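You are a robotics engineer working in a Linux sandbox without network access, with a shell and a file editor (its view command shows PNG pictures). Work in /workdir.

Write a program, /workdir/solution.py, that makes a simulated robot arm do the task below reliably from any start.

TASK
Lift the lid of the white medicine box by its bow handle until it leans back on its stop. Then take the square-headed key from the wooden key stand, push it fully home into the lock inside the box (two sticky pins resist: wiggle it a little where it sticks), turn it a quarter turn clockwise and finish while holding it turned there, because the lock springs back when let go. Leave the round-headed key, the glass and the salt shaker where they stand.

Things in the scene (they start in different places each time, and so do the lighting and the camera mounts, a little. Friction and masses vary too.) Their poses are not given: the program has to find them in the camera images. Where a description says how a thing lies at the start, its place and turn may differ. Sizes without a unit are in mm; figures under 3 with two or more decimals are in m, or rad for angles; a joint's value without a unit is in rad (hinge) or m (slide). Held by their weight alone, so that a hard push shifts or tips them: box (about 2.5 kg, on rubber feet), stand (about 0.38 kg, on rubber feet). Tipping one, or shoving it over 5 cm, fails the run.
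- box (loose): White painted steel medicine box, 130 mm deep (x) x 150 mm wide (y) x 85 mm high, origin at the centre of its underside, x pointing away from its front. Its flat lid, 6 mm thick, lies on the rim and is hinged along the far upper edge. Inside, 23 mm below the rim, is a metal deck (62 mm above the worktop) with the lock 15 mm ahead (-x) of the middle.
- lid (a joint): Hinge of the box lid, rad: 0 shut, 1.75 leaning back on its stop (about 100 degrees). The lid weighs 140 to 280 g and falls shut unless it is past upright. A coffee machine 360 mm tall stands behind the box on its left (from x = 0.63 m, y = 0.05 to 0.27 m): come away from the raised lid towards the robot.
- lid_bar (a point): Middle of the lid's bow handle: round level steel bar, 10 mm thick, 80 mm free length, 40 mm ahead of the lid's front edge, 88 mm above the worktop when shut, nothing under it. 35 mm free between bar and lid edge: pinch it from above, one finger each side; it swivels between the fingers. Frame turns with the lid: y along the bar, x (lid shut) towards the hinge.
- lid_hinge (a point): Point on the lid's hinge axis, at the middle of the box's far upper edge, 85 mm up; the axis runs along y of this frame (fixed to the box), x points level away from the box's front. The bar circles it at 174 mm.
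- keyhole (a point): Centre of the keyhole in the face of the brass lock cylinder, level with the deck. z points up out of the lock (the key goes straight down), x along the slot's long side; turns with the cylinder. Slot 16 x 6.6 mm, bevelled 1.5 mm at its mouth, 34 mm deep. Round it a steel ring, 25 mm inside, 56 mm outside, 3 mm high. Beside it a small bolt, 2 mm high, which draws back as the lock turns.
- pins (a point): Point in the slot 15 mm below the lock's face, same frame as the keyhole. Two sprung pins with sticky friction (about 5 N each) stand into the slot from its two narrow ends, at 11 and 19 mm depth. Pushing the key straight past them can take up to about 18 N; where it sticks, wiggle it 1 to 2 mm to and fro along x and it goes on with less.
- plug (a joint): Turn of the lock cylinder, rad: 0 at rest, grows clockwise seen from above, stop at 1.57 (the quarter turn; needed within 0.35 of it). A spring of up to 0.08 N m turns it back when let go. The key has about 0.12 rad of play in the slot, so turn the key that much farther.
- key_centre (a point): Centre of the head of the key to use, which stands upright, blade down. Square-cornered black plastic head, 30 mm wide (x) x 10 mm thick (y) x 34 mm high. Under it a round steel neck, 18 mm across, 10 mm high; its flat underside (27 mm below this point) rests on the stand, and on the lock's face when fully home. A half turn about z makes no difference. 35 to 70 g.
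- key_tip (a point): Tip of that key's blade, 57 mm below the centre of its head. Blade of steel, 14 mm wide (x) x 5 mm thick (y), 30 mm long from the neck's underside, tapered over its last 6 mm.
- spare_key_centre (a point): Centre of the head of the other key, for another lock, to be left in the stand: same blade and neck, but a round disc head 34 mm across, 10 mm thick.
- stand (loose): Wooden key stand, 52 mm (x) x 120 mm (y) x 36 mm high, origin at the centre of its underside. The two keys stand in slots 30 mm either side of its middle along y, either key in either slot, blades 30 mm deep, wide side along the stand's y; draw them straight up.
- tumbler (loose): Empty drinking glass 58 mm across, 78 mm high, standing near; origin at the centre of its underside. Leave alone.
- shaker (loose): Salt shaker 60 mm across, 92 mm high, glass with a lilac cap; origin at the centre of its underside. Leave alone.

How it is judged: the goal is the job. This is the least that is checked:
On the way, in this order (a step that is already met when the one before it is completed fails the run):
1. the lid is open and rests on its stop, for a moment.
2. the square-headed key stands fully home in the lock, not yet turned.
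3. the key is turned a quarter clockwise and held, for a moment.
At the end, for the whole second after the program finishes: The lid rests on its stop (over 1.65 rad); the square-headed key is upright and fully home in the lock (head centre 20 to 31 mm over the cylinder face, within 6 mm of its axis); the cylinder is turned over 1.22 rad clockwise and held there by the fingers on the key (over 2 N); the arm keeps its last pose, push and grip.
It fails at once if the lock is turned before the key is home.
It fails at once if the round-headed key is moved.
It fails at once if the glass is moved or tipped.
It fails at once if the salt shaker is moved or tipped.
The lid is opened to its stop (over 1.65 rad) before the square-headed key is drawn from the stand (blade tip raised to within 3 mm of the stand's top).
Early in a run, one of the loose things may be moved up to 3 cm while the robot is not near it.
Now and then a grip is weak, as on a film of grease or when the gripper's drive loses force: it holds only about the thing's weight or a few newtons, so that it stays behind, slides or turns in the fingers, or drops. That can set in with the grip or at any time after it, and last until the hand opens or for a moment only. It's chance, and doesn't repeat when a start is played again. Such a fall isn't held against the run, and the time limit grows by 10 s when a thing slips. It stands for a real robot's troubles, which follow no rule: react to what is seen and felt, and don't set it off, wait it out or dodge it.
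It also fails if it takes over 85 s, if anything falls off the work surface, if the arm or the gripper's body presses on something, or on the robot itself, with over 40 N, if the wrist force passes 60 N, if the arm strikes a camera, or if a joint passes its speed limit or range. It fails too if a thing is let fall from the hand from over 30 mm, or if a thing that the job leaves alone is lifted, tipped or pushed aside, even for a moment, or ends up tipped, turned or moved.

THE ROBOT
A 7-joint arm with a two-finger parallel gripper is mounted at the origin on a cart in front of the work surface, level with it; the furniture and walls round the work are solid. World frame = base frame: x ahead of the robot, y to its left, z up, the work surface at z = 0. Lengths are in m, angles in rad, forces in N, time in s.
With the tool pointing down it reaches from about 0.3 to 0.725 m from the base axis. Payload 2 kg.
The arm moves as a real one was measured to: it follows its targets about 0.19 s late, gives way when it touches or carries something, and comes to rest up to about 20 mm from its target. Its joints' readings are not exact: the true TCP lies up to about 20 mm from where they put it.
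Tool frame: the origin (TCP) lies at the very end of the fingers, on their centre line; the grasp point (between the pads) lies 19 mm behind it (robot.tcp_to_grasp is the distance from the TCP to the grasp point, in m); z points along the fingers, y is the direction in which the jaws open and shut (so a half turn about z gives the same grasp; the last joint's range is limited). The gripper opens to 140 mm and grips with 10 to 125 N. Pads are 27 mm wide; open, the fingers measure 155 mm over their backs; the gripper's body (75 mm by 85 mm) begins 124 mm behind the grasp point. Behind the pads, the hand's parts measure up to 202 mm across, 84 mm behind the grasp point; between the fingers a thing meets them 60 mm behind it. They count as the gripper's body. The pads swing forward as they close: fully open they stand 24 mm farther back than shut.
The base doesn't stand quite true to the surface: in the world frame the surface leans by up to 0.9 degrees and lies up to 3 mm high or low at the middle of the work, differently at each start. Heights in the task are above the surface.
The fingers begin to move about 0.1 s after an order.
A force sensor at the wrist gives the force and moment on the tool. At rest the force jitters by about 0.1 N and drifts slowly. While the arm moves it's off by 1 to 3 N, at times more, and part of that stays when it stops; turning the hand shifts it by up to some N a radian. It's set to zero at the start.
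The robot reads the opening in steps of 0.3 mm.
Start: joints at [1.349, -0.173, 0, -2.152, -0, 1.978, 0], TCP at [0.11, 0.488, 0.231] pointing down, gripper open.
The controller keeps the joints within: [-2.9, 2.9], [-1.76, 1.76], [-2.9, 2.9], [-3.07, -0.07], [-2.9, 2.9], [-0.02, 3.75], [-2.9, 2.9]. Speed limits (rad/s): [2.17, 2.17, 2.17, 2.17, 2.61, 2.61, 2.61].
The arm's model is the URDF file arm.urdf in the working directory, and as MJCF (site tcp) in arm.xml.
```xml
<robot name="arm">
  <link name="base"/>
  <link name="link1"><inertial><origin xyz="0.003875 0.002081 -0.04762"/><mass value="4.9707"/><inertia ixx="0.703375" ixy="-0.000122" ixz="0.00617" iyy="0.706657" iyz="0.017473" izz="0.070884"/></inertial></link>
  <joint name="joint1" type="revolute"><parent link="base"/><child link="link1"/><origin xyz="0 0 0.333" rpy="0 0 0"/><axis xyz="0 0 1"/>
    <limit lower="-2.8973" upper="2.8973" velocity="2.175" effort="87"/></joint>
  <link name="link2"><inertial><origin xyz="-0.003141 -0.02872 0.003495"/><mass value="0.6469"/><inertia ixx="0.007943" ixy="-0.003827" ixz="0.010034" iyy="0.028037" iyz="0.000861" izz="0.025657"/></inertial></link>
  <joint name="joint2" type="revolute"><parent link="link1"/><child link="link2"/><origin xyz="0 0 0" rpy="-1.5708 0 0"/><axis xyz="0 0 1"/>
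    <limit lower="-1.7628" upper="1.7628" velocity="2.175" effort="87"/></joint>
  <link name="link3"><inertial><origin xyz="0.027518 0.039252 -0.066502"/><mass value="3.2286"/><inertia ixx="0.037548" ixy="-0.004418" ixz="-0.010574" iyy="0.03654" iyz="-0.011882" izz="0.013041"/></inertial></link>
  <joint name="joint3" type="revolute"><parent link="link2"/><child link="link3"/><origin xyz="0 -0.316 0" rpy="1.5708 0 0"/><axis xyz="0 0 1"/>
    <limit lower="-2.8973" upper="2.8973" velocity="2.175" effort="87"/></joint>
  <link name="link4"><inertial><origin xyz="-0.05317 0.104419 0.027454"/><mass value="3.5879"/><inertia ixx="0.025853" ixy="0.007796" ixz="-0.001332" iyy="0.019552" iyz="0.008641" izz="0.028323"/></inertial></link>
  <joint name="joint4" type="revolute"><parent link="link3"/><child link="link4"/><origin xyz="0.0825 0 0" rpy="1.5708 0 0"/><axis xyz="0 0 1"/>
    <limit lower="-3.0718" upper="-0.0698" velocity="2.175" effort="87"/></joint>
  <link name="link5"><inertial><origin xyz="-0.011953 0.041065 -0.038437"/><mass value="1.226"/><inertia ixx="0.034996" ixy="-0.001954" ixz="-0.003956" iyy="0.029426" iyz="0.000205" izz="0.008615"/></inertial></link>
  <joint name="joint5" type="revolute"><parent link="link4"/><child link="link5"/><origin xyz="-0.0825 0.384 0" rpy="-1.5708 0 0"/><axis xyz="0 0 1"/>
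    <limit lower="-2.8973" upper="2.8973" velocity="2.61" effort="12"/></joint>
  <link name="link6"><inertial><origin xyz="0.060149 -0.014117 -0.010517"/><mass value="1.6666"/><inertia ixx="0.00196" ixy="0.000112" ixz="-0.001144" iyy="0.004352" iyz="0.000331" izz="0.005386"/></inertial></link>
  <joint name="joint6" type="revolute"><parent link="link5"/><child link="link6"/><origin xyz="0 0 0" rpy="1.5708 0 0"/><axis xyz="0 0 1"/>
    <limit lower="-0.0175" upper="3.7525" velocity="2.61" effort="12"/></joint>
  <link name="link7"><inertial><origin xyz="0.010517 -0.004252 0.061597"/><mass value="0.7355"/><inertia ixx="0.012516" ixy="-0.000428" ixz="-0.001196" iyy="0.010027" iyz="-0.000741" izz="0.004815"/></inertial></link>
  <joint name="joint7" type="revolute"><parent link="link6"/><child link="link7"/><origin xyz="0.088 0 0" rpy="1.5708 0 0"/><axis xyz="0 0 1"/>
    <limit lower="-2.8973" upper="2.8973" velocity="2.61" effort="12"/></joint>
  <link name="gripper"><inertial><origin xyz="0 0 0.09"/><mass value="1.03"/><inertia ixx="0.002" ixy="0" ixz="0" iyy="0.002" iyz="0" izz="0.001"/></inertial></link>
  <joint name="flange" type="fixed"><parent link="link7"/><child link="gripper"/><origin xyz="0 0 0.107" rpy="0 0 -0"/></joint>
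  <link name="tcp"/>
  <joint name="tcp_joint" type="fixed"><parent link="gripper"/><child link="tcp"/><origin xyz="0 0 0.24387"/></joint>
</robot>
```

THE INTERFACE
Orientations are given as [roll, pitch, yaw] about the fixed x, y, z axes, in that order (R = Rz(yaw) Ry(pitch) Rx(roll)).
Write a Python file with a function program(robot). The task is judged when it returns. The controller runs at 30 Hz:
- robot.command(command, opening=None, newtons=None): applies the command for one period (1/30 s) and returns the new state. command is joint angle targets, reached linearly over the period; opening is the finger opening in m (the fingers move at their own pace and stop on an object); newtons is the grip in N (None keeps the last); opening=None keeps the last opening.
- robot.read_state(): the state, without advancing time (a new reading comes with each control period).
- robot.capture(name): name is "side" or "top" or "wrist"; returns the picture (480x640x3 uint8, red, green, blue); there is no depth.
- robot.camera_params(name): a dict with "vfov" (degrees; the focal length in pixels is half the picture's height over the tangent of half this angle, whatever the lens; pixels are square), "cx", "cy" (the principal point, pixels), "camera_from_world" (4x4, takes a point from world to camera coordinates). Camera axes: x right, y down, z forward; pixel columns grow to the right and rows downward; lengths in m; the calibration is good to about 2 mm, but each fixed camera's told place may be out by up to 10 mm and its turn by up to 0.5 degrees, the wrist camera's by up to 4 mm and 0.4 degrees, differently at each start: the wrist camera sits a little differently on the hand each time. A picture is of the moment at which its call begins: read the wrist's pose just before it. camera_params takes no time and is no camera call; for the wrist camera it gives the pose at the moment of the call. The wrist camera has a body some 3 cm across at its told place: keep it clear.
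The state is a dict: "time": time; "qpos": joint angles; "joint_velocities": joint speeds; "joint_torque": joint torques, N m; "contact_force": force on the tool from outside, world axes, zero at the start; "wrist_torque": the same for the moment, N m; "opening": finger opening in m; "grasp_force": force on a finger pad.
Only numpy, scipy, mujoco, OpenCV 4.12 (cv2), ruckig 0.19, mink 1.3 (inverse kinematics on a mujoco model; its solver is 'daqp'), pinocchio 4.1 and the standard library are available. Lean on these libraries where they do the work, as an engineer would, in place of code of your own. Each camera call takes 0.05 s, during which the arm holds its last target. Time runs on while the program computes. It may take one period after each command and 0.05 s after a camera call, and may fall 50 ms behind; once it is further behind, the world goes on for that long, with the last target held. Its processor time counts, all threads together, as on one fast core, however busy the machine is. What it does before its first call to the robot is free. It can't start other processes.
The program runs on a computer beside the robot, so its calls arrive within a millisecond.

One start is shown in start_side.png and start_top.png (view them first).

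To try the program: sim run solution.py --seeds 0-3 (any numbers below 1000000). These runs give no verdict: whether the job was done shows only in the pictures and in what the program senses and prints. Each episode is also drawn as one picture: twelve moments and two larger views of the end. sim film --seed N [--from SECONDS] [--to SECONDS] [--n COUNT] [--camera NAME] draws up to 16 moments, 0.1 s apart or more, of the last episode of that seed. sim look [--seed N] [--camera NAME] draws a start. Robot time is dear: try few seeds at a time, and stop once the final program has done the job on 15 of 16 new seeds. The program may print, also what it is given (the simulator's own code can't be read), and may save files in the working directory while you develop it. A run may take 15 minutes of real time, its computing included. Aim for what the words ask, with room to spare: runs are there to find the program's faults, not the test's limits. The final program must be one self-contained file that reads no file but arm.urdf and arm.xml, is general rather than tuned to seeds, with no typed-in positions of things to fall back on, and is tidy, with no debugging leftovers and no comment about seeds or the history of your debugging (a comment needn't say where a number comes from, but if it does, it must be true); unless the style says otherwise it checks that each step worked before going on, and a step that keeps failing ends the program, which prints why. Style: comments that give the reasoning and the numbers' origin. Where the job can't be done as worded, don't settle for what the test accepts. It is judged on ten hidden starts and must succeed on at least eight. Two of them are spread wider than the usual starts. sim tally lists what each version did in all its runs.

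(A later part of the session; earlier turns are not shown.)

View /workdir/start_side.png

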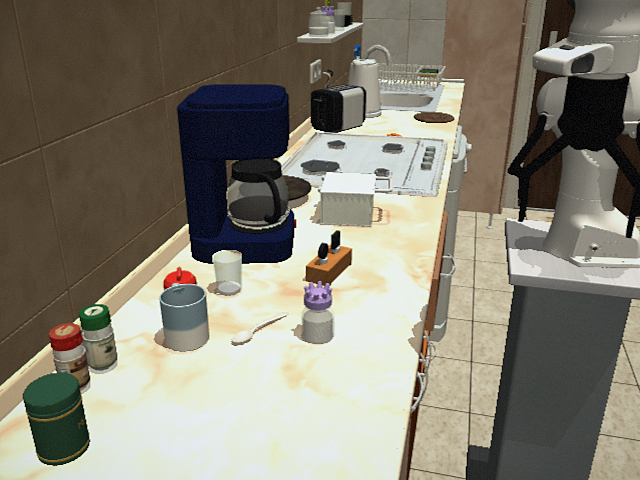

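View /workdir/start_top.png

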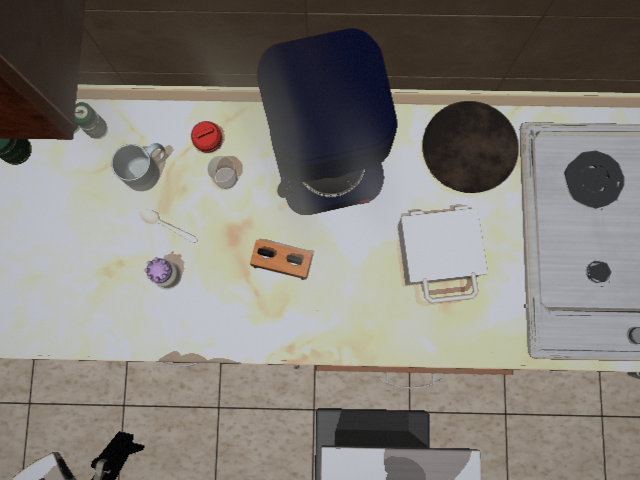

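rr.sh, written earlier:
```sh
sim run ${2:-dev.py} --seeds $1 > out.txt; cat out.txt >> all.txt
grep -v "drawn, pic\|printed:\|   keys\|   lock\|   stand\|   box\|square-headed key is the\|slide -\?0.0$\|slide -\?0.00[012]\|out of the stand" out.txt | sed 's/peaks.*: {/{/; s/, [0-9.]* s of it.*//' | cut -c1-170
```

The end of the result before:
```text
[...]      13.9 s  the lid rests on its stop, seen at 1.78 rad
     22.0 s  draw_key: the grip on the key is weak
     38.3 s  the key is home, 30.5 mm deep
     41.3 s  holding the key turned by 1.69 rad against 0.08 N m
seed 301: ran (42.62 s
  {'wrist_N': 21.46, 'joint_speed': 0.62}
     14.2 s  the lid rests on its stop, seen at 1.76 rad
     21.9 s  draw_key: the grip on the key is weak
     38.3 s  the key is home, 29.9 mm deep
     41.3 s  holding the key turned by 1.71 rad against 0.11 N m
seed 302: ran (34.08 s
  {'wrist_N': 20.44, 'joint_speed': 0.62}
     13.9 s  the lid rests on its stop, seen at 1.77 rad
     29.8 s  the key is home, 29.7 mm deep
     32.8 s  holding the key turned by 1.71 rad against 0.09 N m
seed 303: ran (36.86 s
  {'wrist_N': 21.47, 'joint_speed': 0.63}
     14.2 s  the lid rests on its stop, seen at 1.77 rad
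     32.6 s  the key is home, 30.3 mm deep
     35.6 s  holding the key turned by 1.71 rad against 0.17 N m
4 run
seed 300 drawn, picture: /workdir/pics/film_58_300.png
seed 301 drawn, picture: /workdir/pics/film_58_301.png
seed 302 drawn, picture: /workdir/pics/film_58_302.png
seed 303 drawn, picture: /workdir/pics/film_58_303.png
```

```bash
cd /workdir && grep "slid" out.txt; cat > mont.py <<'E'
import sys,glob,cv2,numpy as np,os
rows=[]
for s in sys.argv[1:]:
    f=max(glob.glob(f'pics/film_*_{s}.png'),key=os.path.getmtime); im=cv2.imread(f)
    a=cv2.resize(im[0:225,0:300][40:200,60:240],(405,360)); b=cv2.resize(im[450:675,900:1200][40:200,60:240],(405,360))
    r=np.hstack([a,b,im[720:1080,150:500],im[720:1080,680:1160]]); cv2.putText(r,s,(5,25),0,0.9,(0,255,0),2); rows.append(r)
cv2.imwrite('m.png',np.vstack(rows))
E
python mont.py 300 301 302 303
```

View /workdir/m.png

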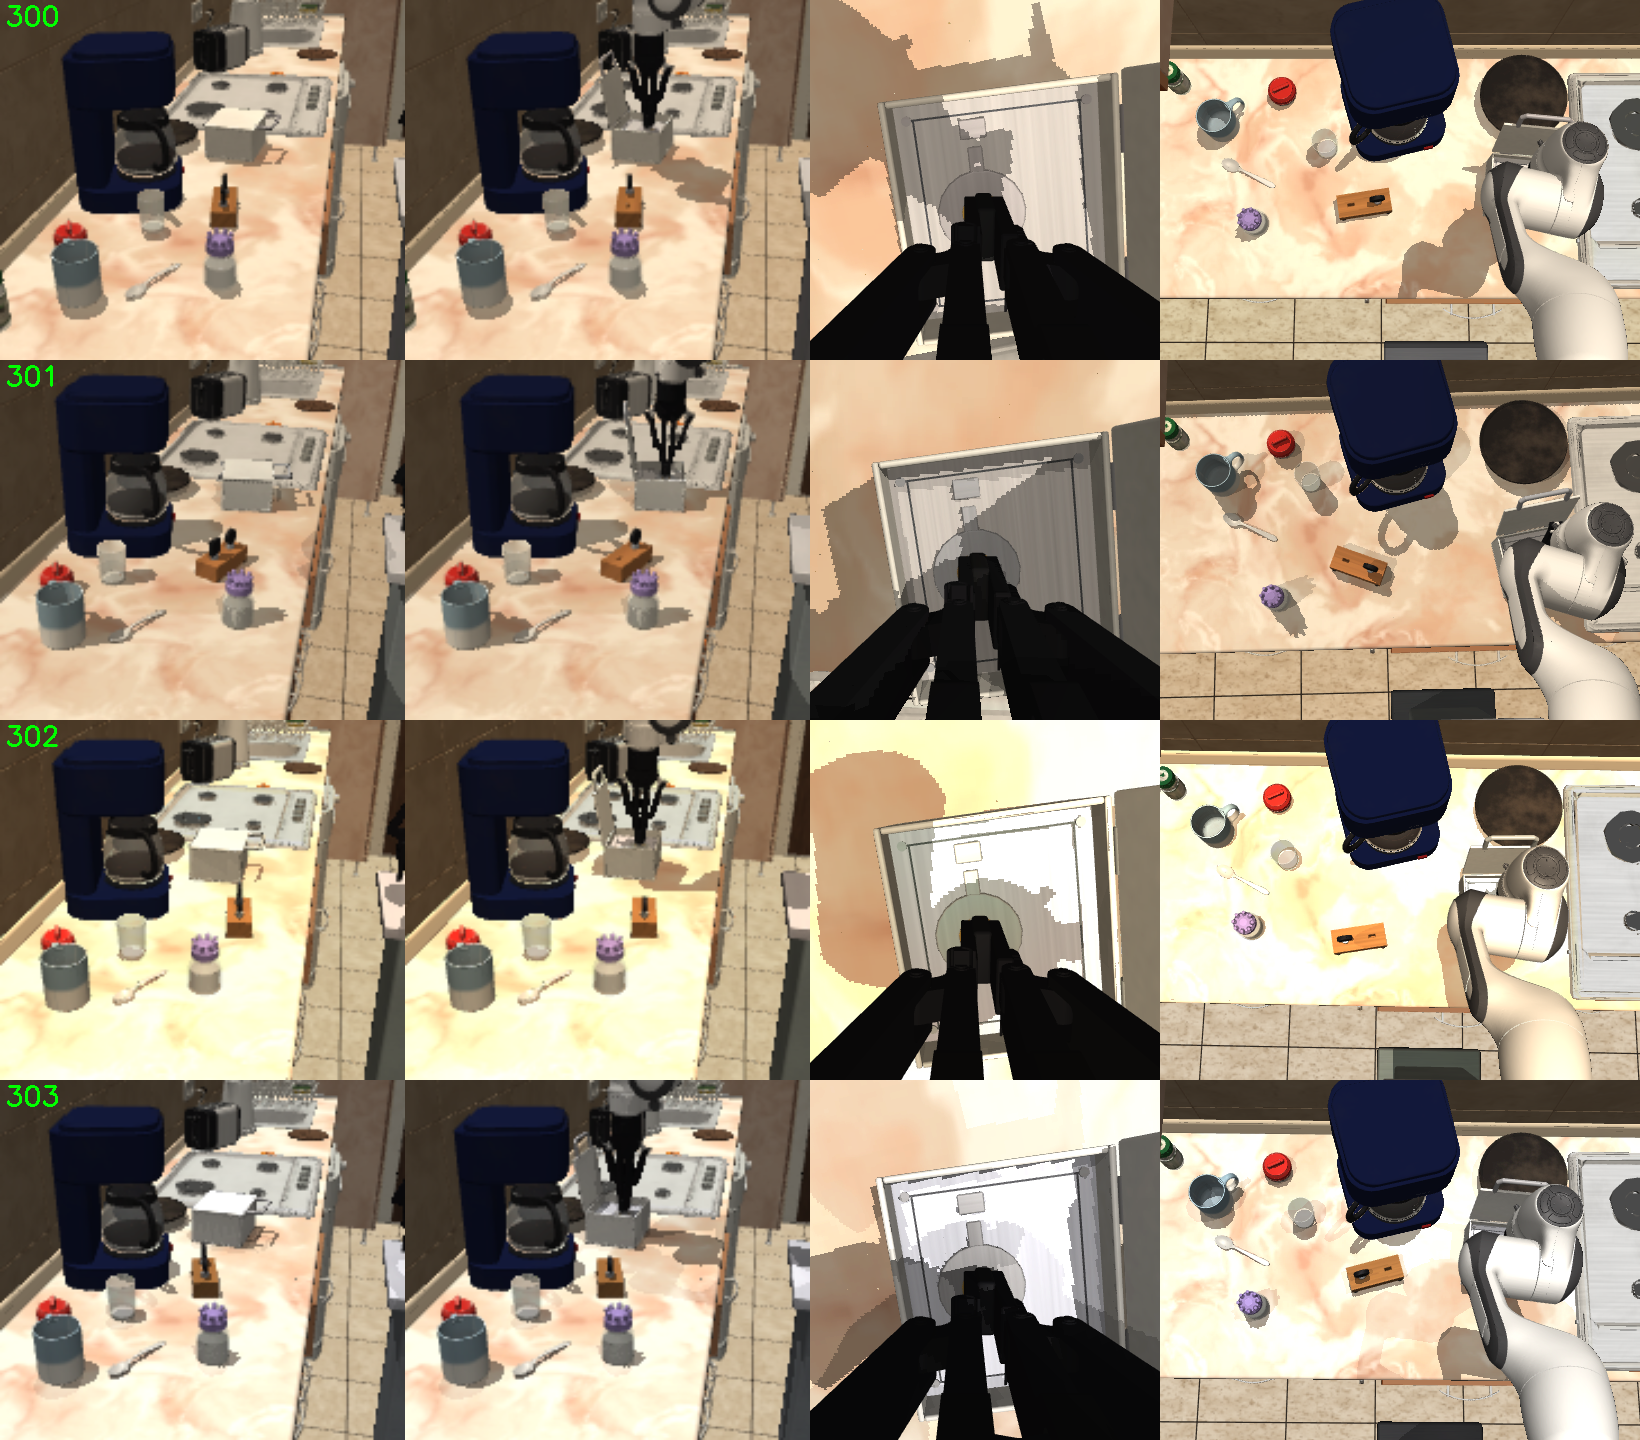

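```bash
cd /workdir && bash rr.sh 304-307 solution.py; python mont.py 304 305 306 307
```

View /workdir/m.png

```text
seed 304: ran (35.69 s
  {'wrist_N': 21.31, 'joint_speed': 0.62}
     14.1 s  the lid rests on its stop, seen at 1.76 rad
     31.4 s  the key is home, 30.5 mm deep
     34.4 s  holding the key turned by 1.71 rad against 0.10 N m
seed 305: ran (35.08 s
  {'wrist_N': 21.59, 'joint_speed': 0.63}
     13.8 s  the lid rests on its stop, seen at 1.77 rad
     30.8 s  the key is home, 29.8 mm deep
     33.8 s  holding the key turned by 1.71 rad against 0.09 N m
seed 306: ran (38.78 s
  {'wrist_N': 20.78, 'joint_speed': 0.63}
     14.8 s  the lid rests on its stop, seen at 1.77 rad
     34.5 s  the key is home, 30.4 mm deep
     37.5 s  holding the key turned by 1.70 rad against 0.05 N m
seed 307: ran (33.87 s
  {'wrist_N': 21.71, 'joint_speed': 0.63}
     13.7 s  the lid rests on its stop, seen at 1.76 rad
     29.6 s  the key is home, 30.5 mm deep
     32.6 s  holding the key turned by 1.70 rad against 0.09 N m
4 run
```

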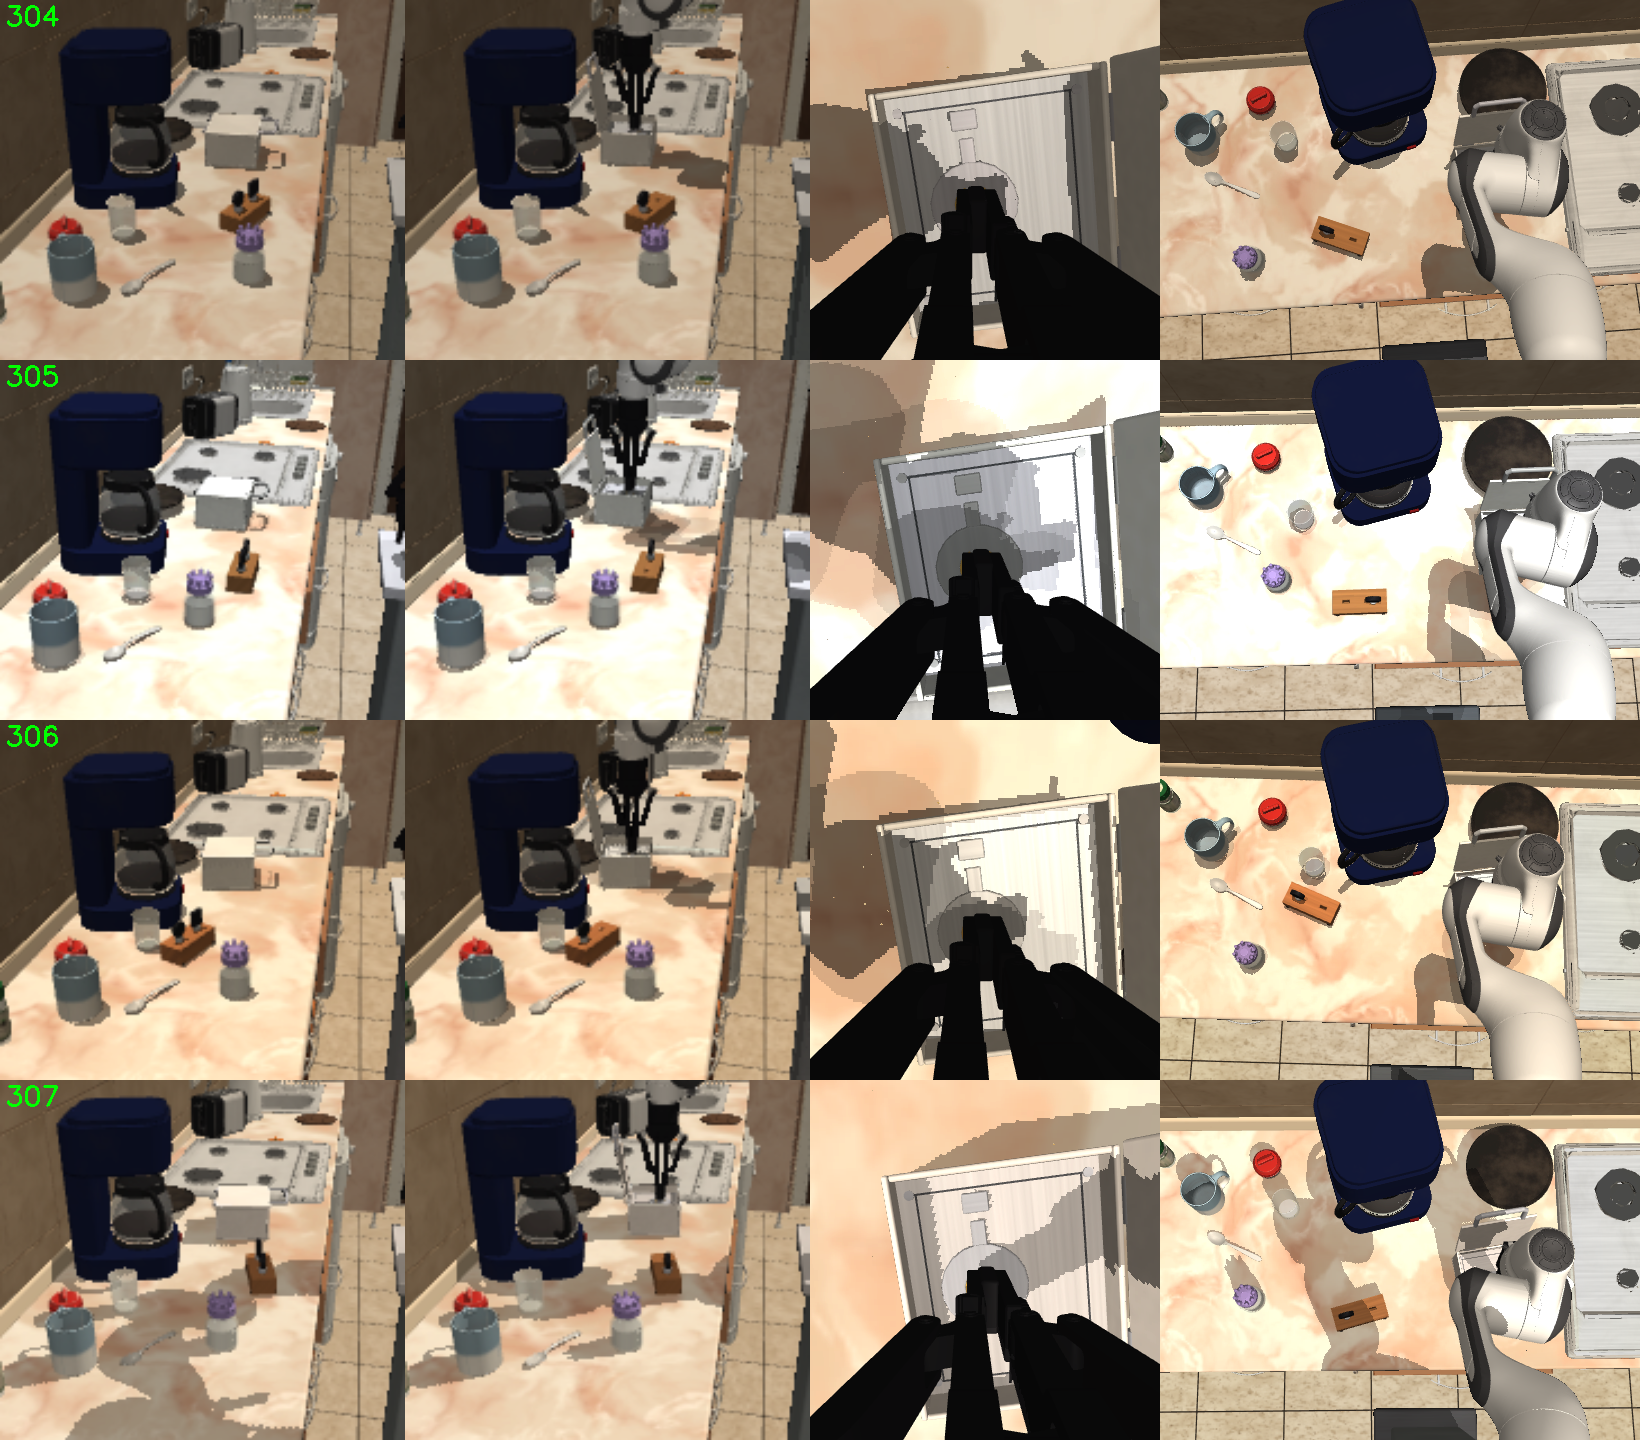

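```bash
cd /workdir && bash rr.sh 308-311 solution.py; python mont.py 308 309 310 311
```

View /workdir/m.png

```text
seed 308: ran (35.43 s
  {'wrist_N': 22.37, 'joint_speed': 0.63}
     14.3 s  the lid rests on its stop, seen at 1.76 rad
     31.1 s  the key is home, 30.1 mm deep
     34.1 s  holding the key turned by 1.71 rad against 0.07 N m
seed 309: ran (35.73 s
  {'wrist_N': 21.14, 'joint_speed': 0.63}
     14.0 s  the lid rests on its stop, seen at 1.77 rad
     31.4 s  the key is home, 29.8 mm deep
     34.4 s  holding the key turned by 1.71 rad against 0.09 N m
seed 310: ran (35.8 s
  {'wrist_N': 22.66, 'joint_speed': 0.62}
     13.7 s  the lid rests on its stop, seen at 1.76 rad
     31.5 s  the key is home, 30.4 mm deep
     34.5 s  holding the key turned by 1.70 rad against 0.02 N m
seed 311: ran (35.48 s
  {'wrist_N': 22.81, 'joint_speed': 0.62}
     14.1 s  the lid rests on its stop, seen at 1.76 rad
     31.2 s  the key is home, 30.1 mm deep
     34.2 s  holding the key turned by 1.70 rad against 0.10 N m
4 run
```

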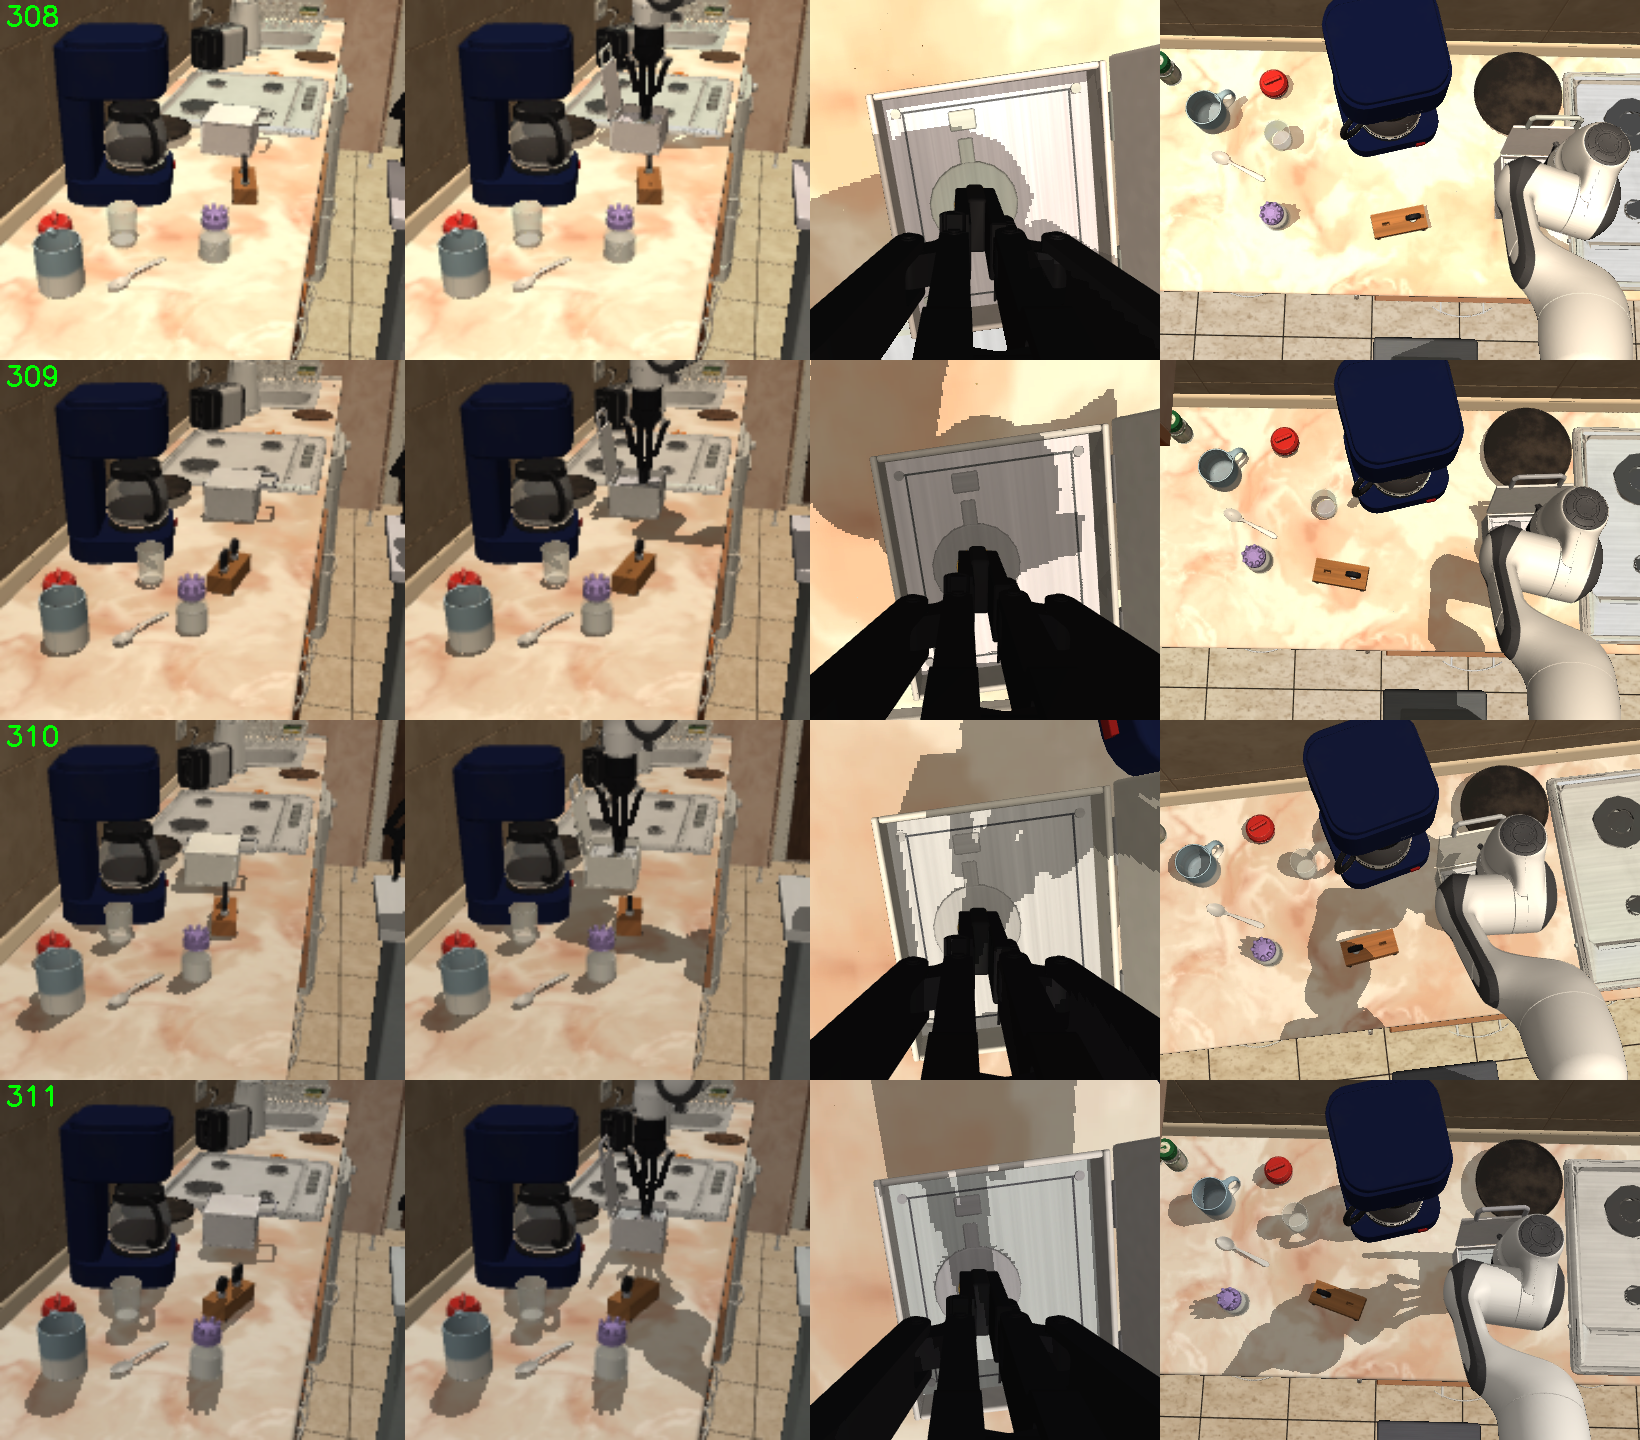

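```bash
cd /workdir && bash rr.sh 312-315 solution.py; python mont.py 312 313 314 315; sim tally | tail -40
```

View /workdir/m.png

```text
seed 312: ran (33.98 s
  {'wrist_N': 21.49, 'joint_speed': 0.63}
     13.7 s  the lid rests on its stop, seen at 1.77 rad
     29.7 s  the key is home, 29.9 mm deep
     32.7 s  holding the key turned by 1.70 rad against 0.07 N m
seed 313: ran (36.6 s
  {'wrist_N': 21.33, 'joint_speed': 0.63}
     14.1 s  the lid rests on its stop, seen at 1.75 rad
     32.3 s  the key is home, 30.1 mm deep
     35.3 s  holding the key turned by 1.71 rad against 0.11 N m
seed 314: ran (34.64 s
  {'wrist_N': 22.94, 'joint_speed': 0.63}
     13.7 s  the lid rests on its stop, seen at 1.77 rad
     30.3 s  the key is home, 29.4 mm deep
     33.3 s  holding the key turned by 1.70 rad against 0.06 N m
seed 315: ran (43.07 s
  {'wrist_N': 21.84, 'joint_speed': 0.53}
     14.3 s  the lid rests on its stop, seen at 1.78 rad
     22.7 s  draw_key: the grip on the key is weak
     38.8 s  the key is home, 27.6 mm deep
     41.8 s  holding the key turned by 1.71 rad against 0.08 N m
4 run
versions 1-1: 1 runs
version 2, p1.py: 1 runs, on seeds 0; peak wrist force 27 N, highest fall 0 mm, largest shift of a thing to be left alone 0 mm
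version 3, p2.py: 12 runs, on seeds 0-11; peak wrist force 0 N, highest fall 0 mm, largest shift of a thing to be left alone 0 mm
version 4, dev.py: 1 runs, on seeds 4; peak wrist force 5 N, highest fall 0 mm, largest shift of a thing to be left alone 0 mm
version 5, dev.py: 2 runs, on seeds 0,6; peak wrist force 30 N, highest fall 0 mm, largest shift of a thing to be left alone 0 mm
version 6, dev.py: 4 runs, on seeds 20-23; peak wrist force 27 N, highest fall 0 mm, largest shift of a thing to be left alone 0 mm
version 7, dev.py: 6 runs, on seeds 20,23-27; peak wrist force 22 N, highest fall 0 mm, largest shift of a thing to be left alone 0 mm
version 8, dev.py: 8 runs, on seeds 25,100,115,126,130,140-141,151; peak wrist force 25 N, highest fall 0 mm, largest shift of a thing to be left alone 0 mm
version 9, dev.py: 8 runs, on seeds 141,200-206; peak wrist force 24 N, highest fall 0 mm, largest shift of a thing to be left alone 0 mm
version 10, dev.py: 8 runs, on seeds 207-214; peak wrist force 35 N, highest fall 0 mm, largest shift of a thing to be left alone 0 mm
version 11, dev.py: 2 runs, on seeds 141,209; peak wrist force 22 N, highest fall 0 mm, largest shift of a thing to be left alone 0 mm
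version 12, dev_inj.py: 1 runs, on seeds 215; peak wrist force 21 N, highest fall 0 mm, largest shift of a thing to be left alone 0 mm
version 13, solution.py as it stands: 16 runs, on seeds 300-315; peak wrist force 23 N, highest fall 0 mm, largest shift of a thing to be left alone 1 mm
```

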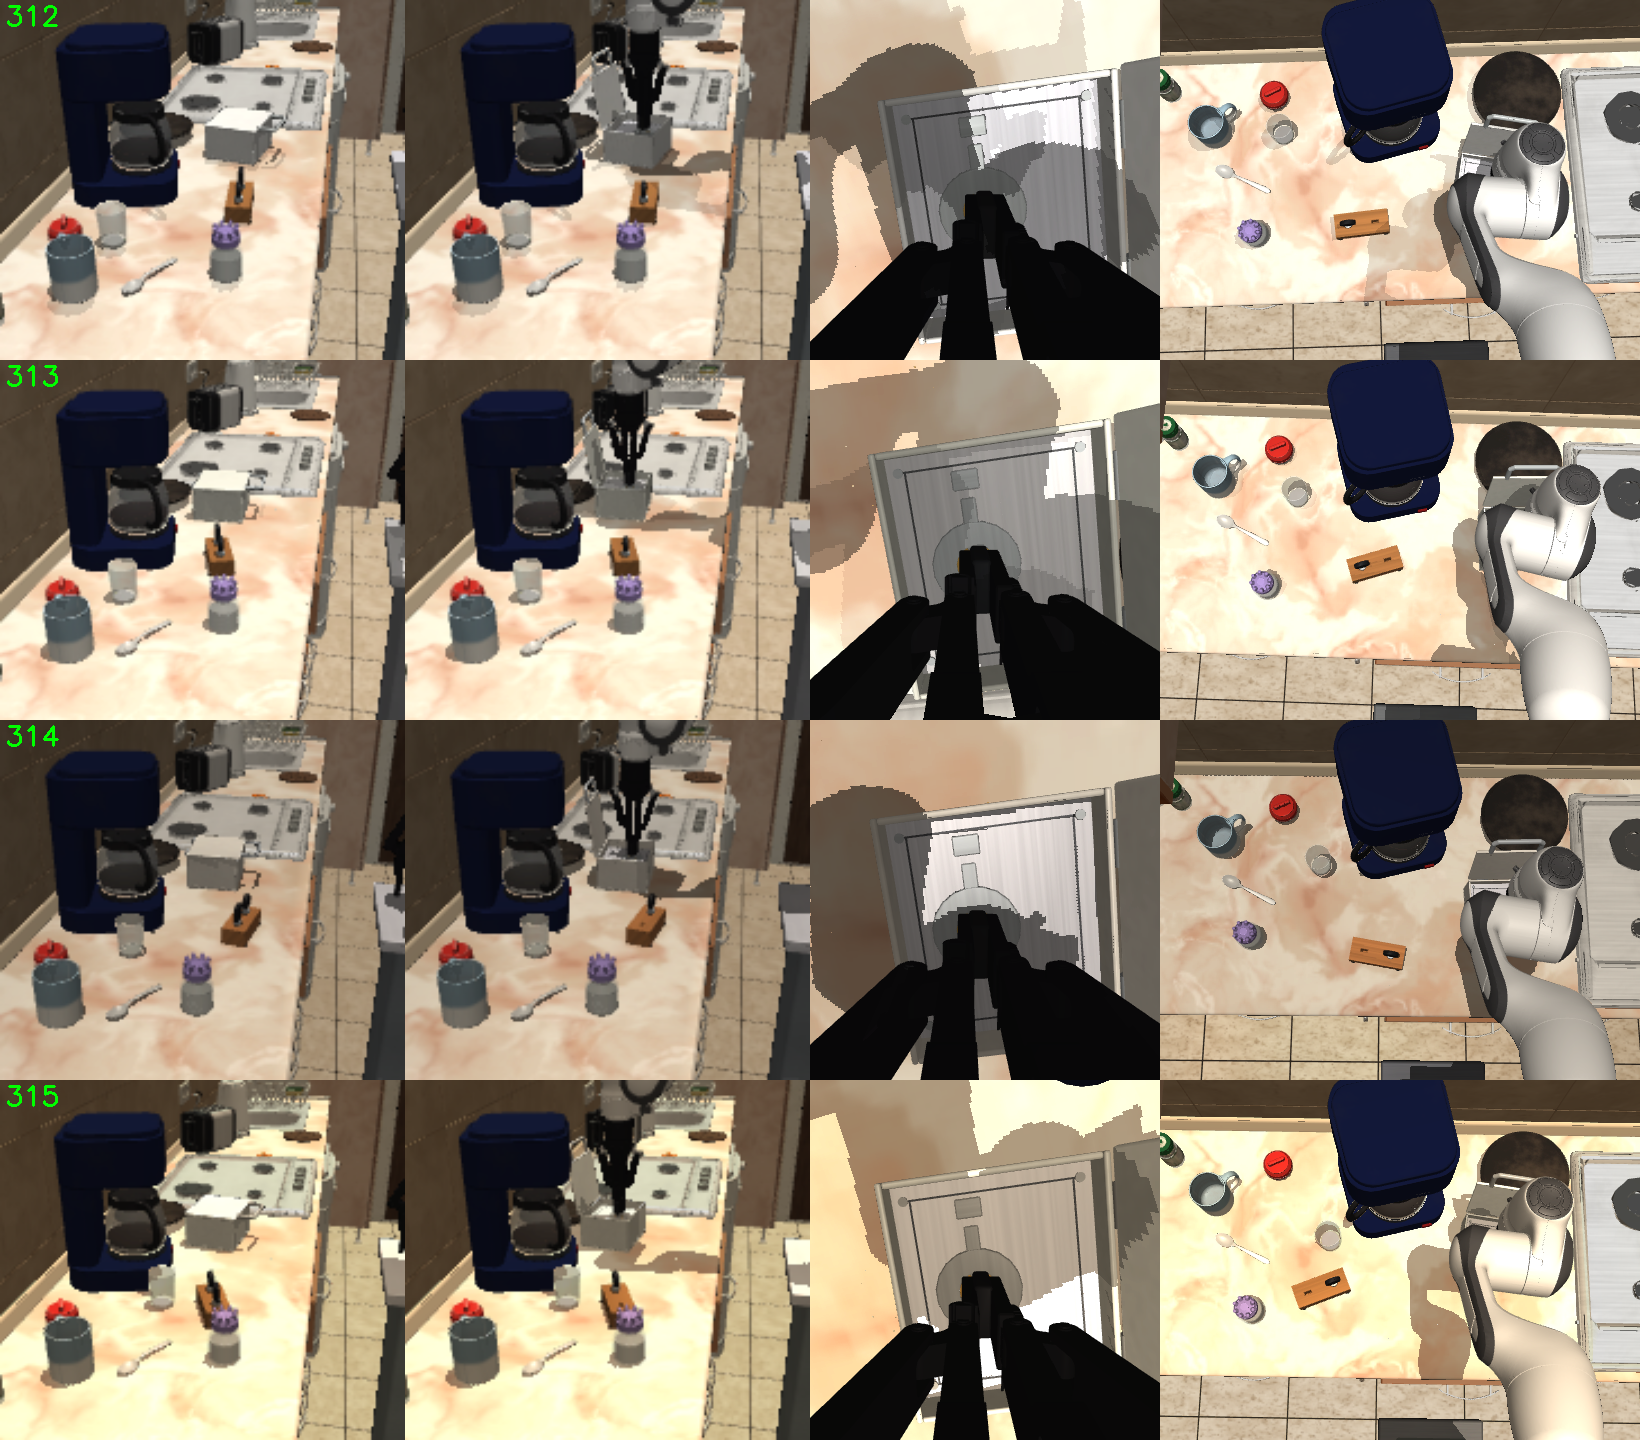

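```bash
cd /workdir && tail -32 out.txt | cut -c1-330; echo; grep -n -i "shift\|alone" all.txt | tail -20 | cut -c1-300; sim tally --help 2>&1 | head; cmp build.py solution.py && echo same
```

```text
     29.7 s  the key is home, 29.9 mm deep
     32.7 s  holding the key turned by 1.70 rad against 0.07 N m
seed 313: ran (36.6 s, 0.72 s of it while the program computed)
  peaks (forces smoothed over 0.04 s; joint_speed as a share of its limit): {'wrist_N': 21.33, 'joint_speed': 0.63}
  printed:
      2.5 s  the square-headed key is the right one
     14.1 s  the lid rests on its stop, seen at 1.75 rad
     22.6 s  the key is out of the stand
     32.3 s  the key is home, 30.1 mm deep
     35.3 s  holding the key turned by 1.71 rad against 0.11 N m
seed 314: ran (34.64 s, 0.76 s of it while the program computed)
  peaks (forces smoothed over 0.04 s; joint_speed as a share of its limit): {'wrist_N': 22.94, 'joint_speed': 0.63}
  printed:
      2.5 s  the square-headed key is the left one
     13.7 s  the lid rests on its stop, seen at 1.77 rad
     21.1 s  the key is out of the stand
     30.3 s  the key is home, 29.4 mm deep
     33.3 s  holding the key turned by 1.70 rad against 0.06 N m
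seed 315: ran (43.07 s, 0.85 s of it while the program computed)
  peaks (forces smoothed over 0.04 s; joint_speed as a share of its limit): {'wrist_N': 21.84, 'joint_speed': 0.53}
  printed:
      2.4 s  the square-headed key is the left one
     14.3 s  the lid rests on its stop, seen at 1.78 rad
     22.7 s  draw_key: the grip on the key is weak
     28.9 s  the key is out of the stand
     38.8 s  the key is home, 27.6 mm deep
     41.8 s  holding the key turned by 1.71 rad against 0.08 N m
seed 312 drawn, picture: /workdir/pics/film_70_312.png
seed 313 drawn, picture: /workdir/pics/film_70_313.png
seed 314 drawn, picture: /workdir/pics/film_70_314.png
seed 315 drawn, picture: /workdir/pics/film_70_315.png
4 run

usage: sim tally [-h] [program]

positional arguments:
  program

options:
  -h, --help  show this help message and exit
same
```

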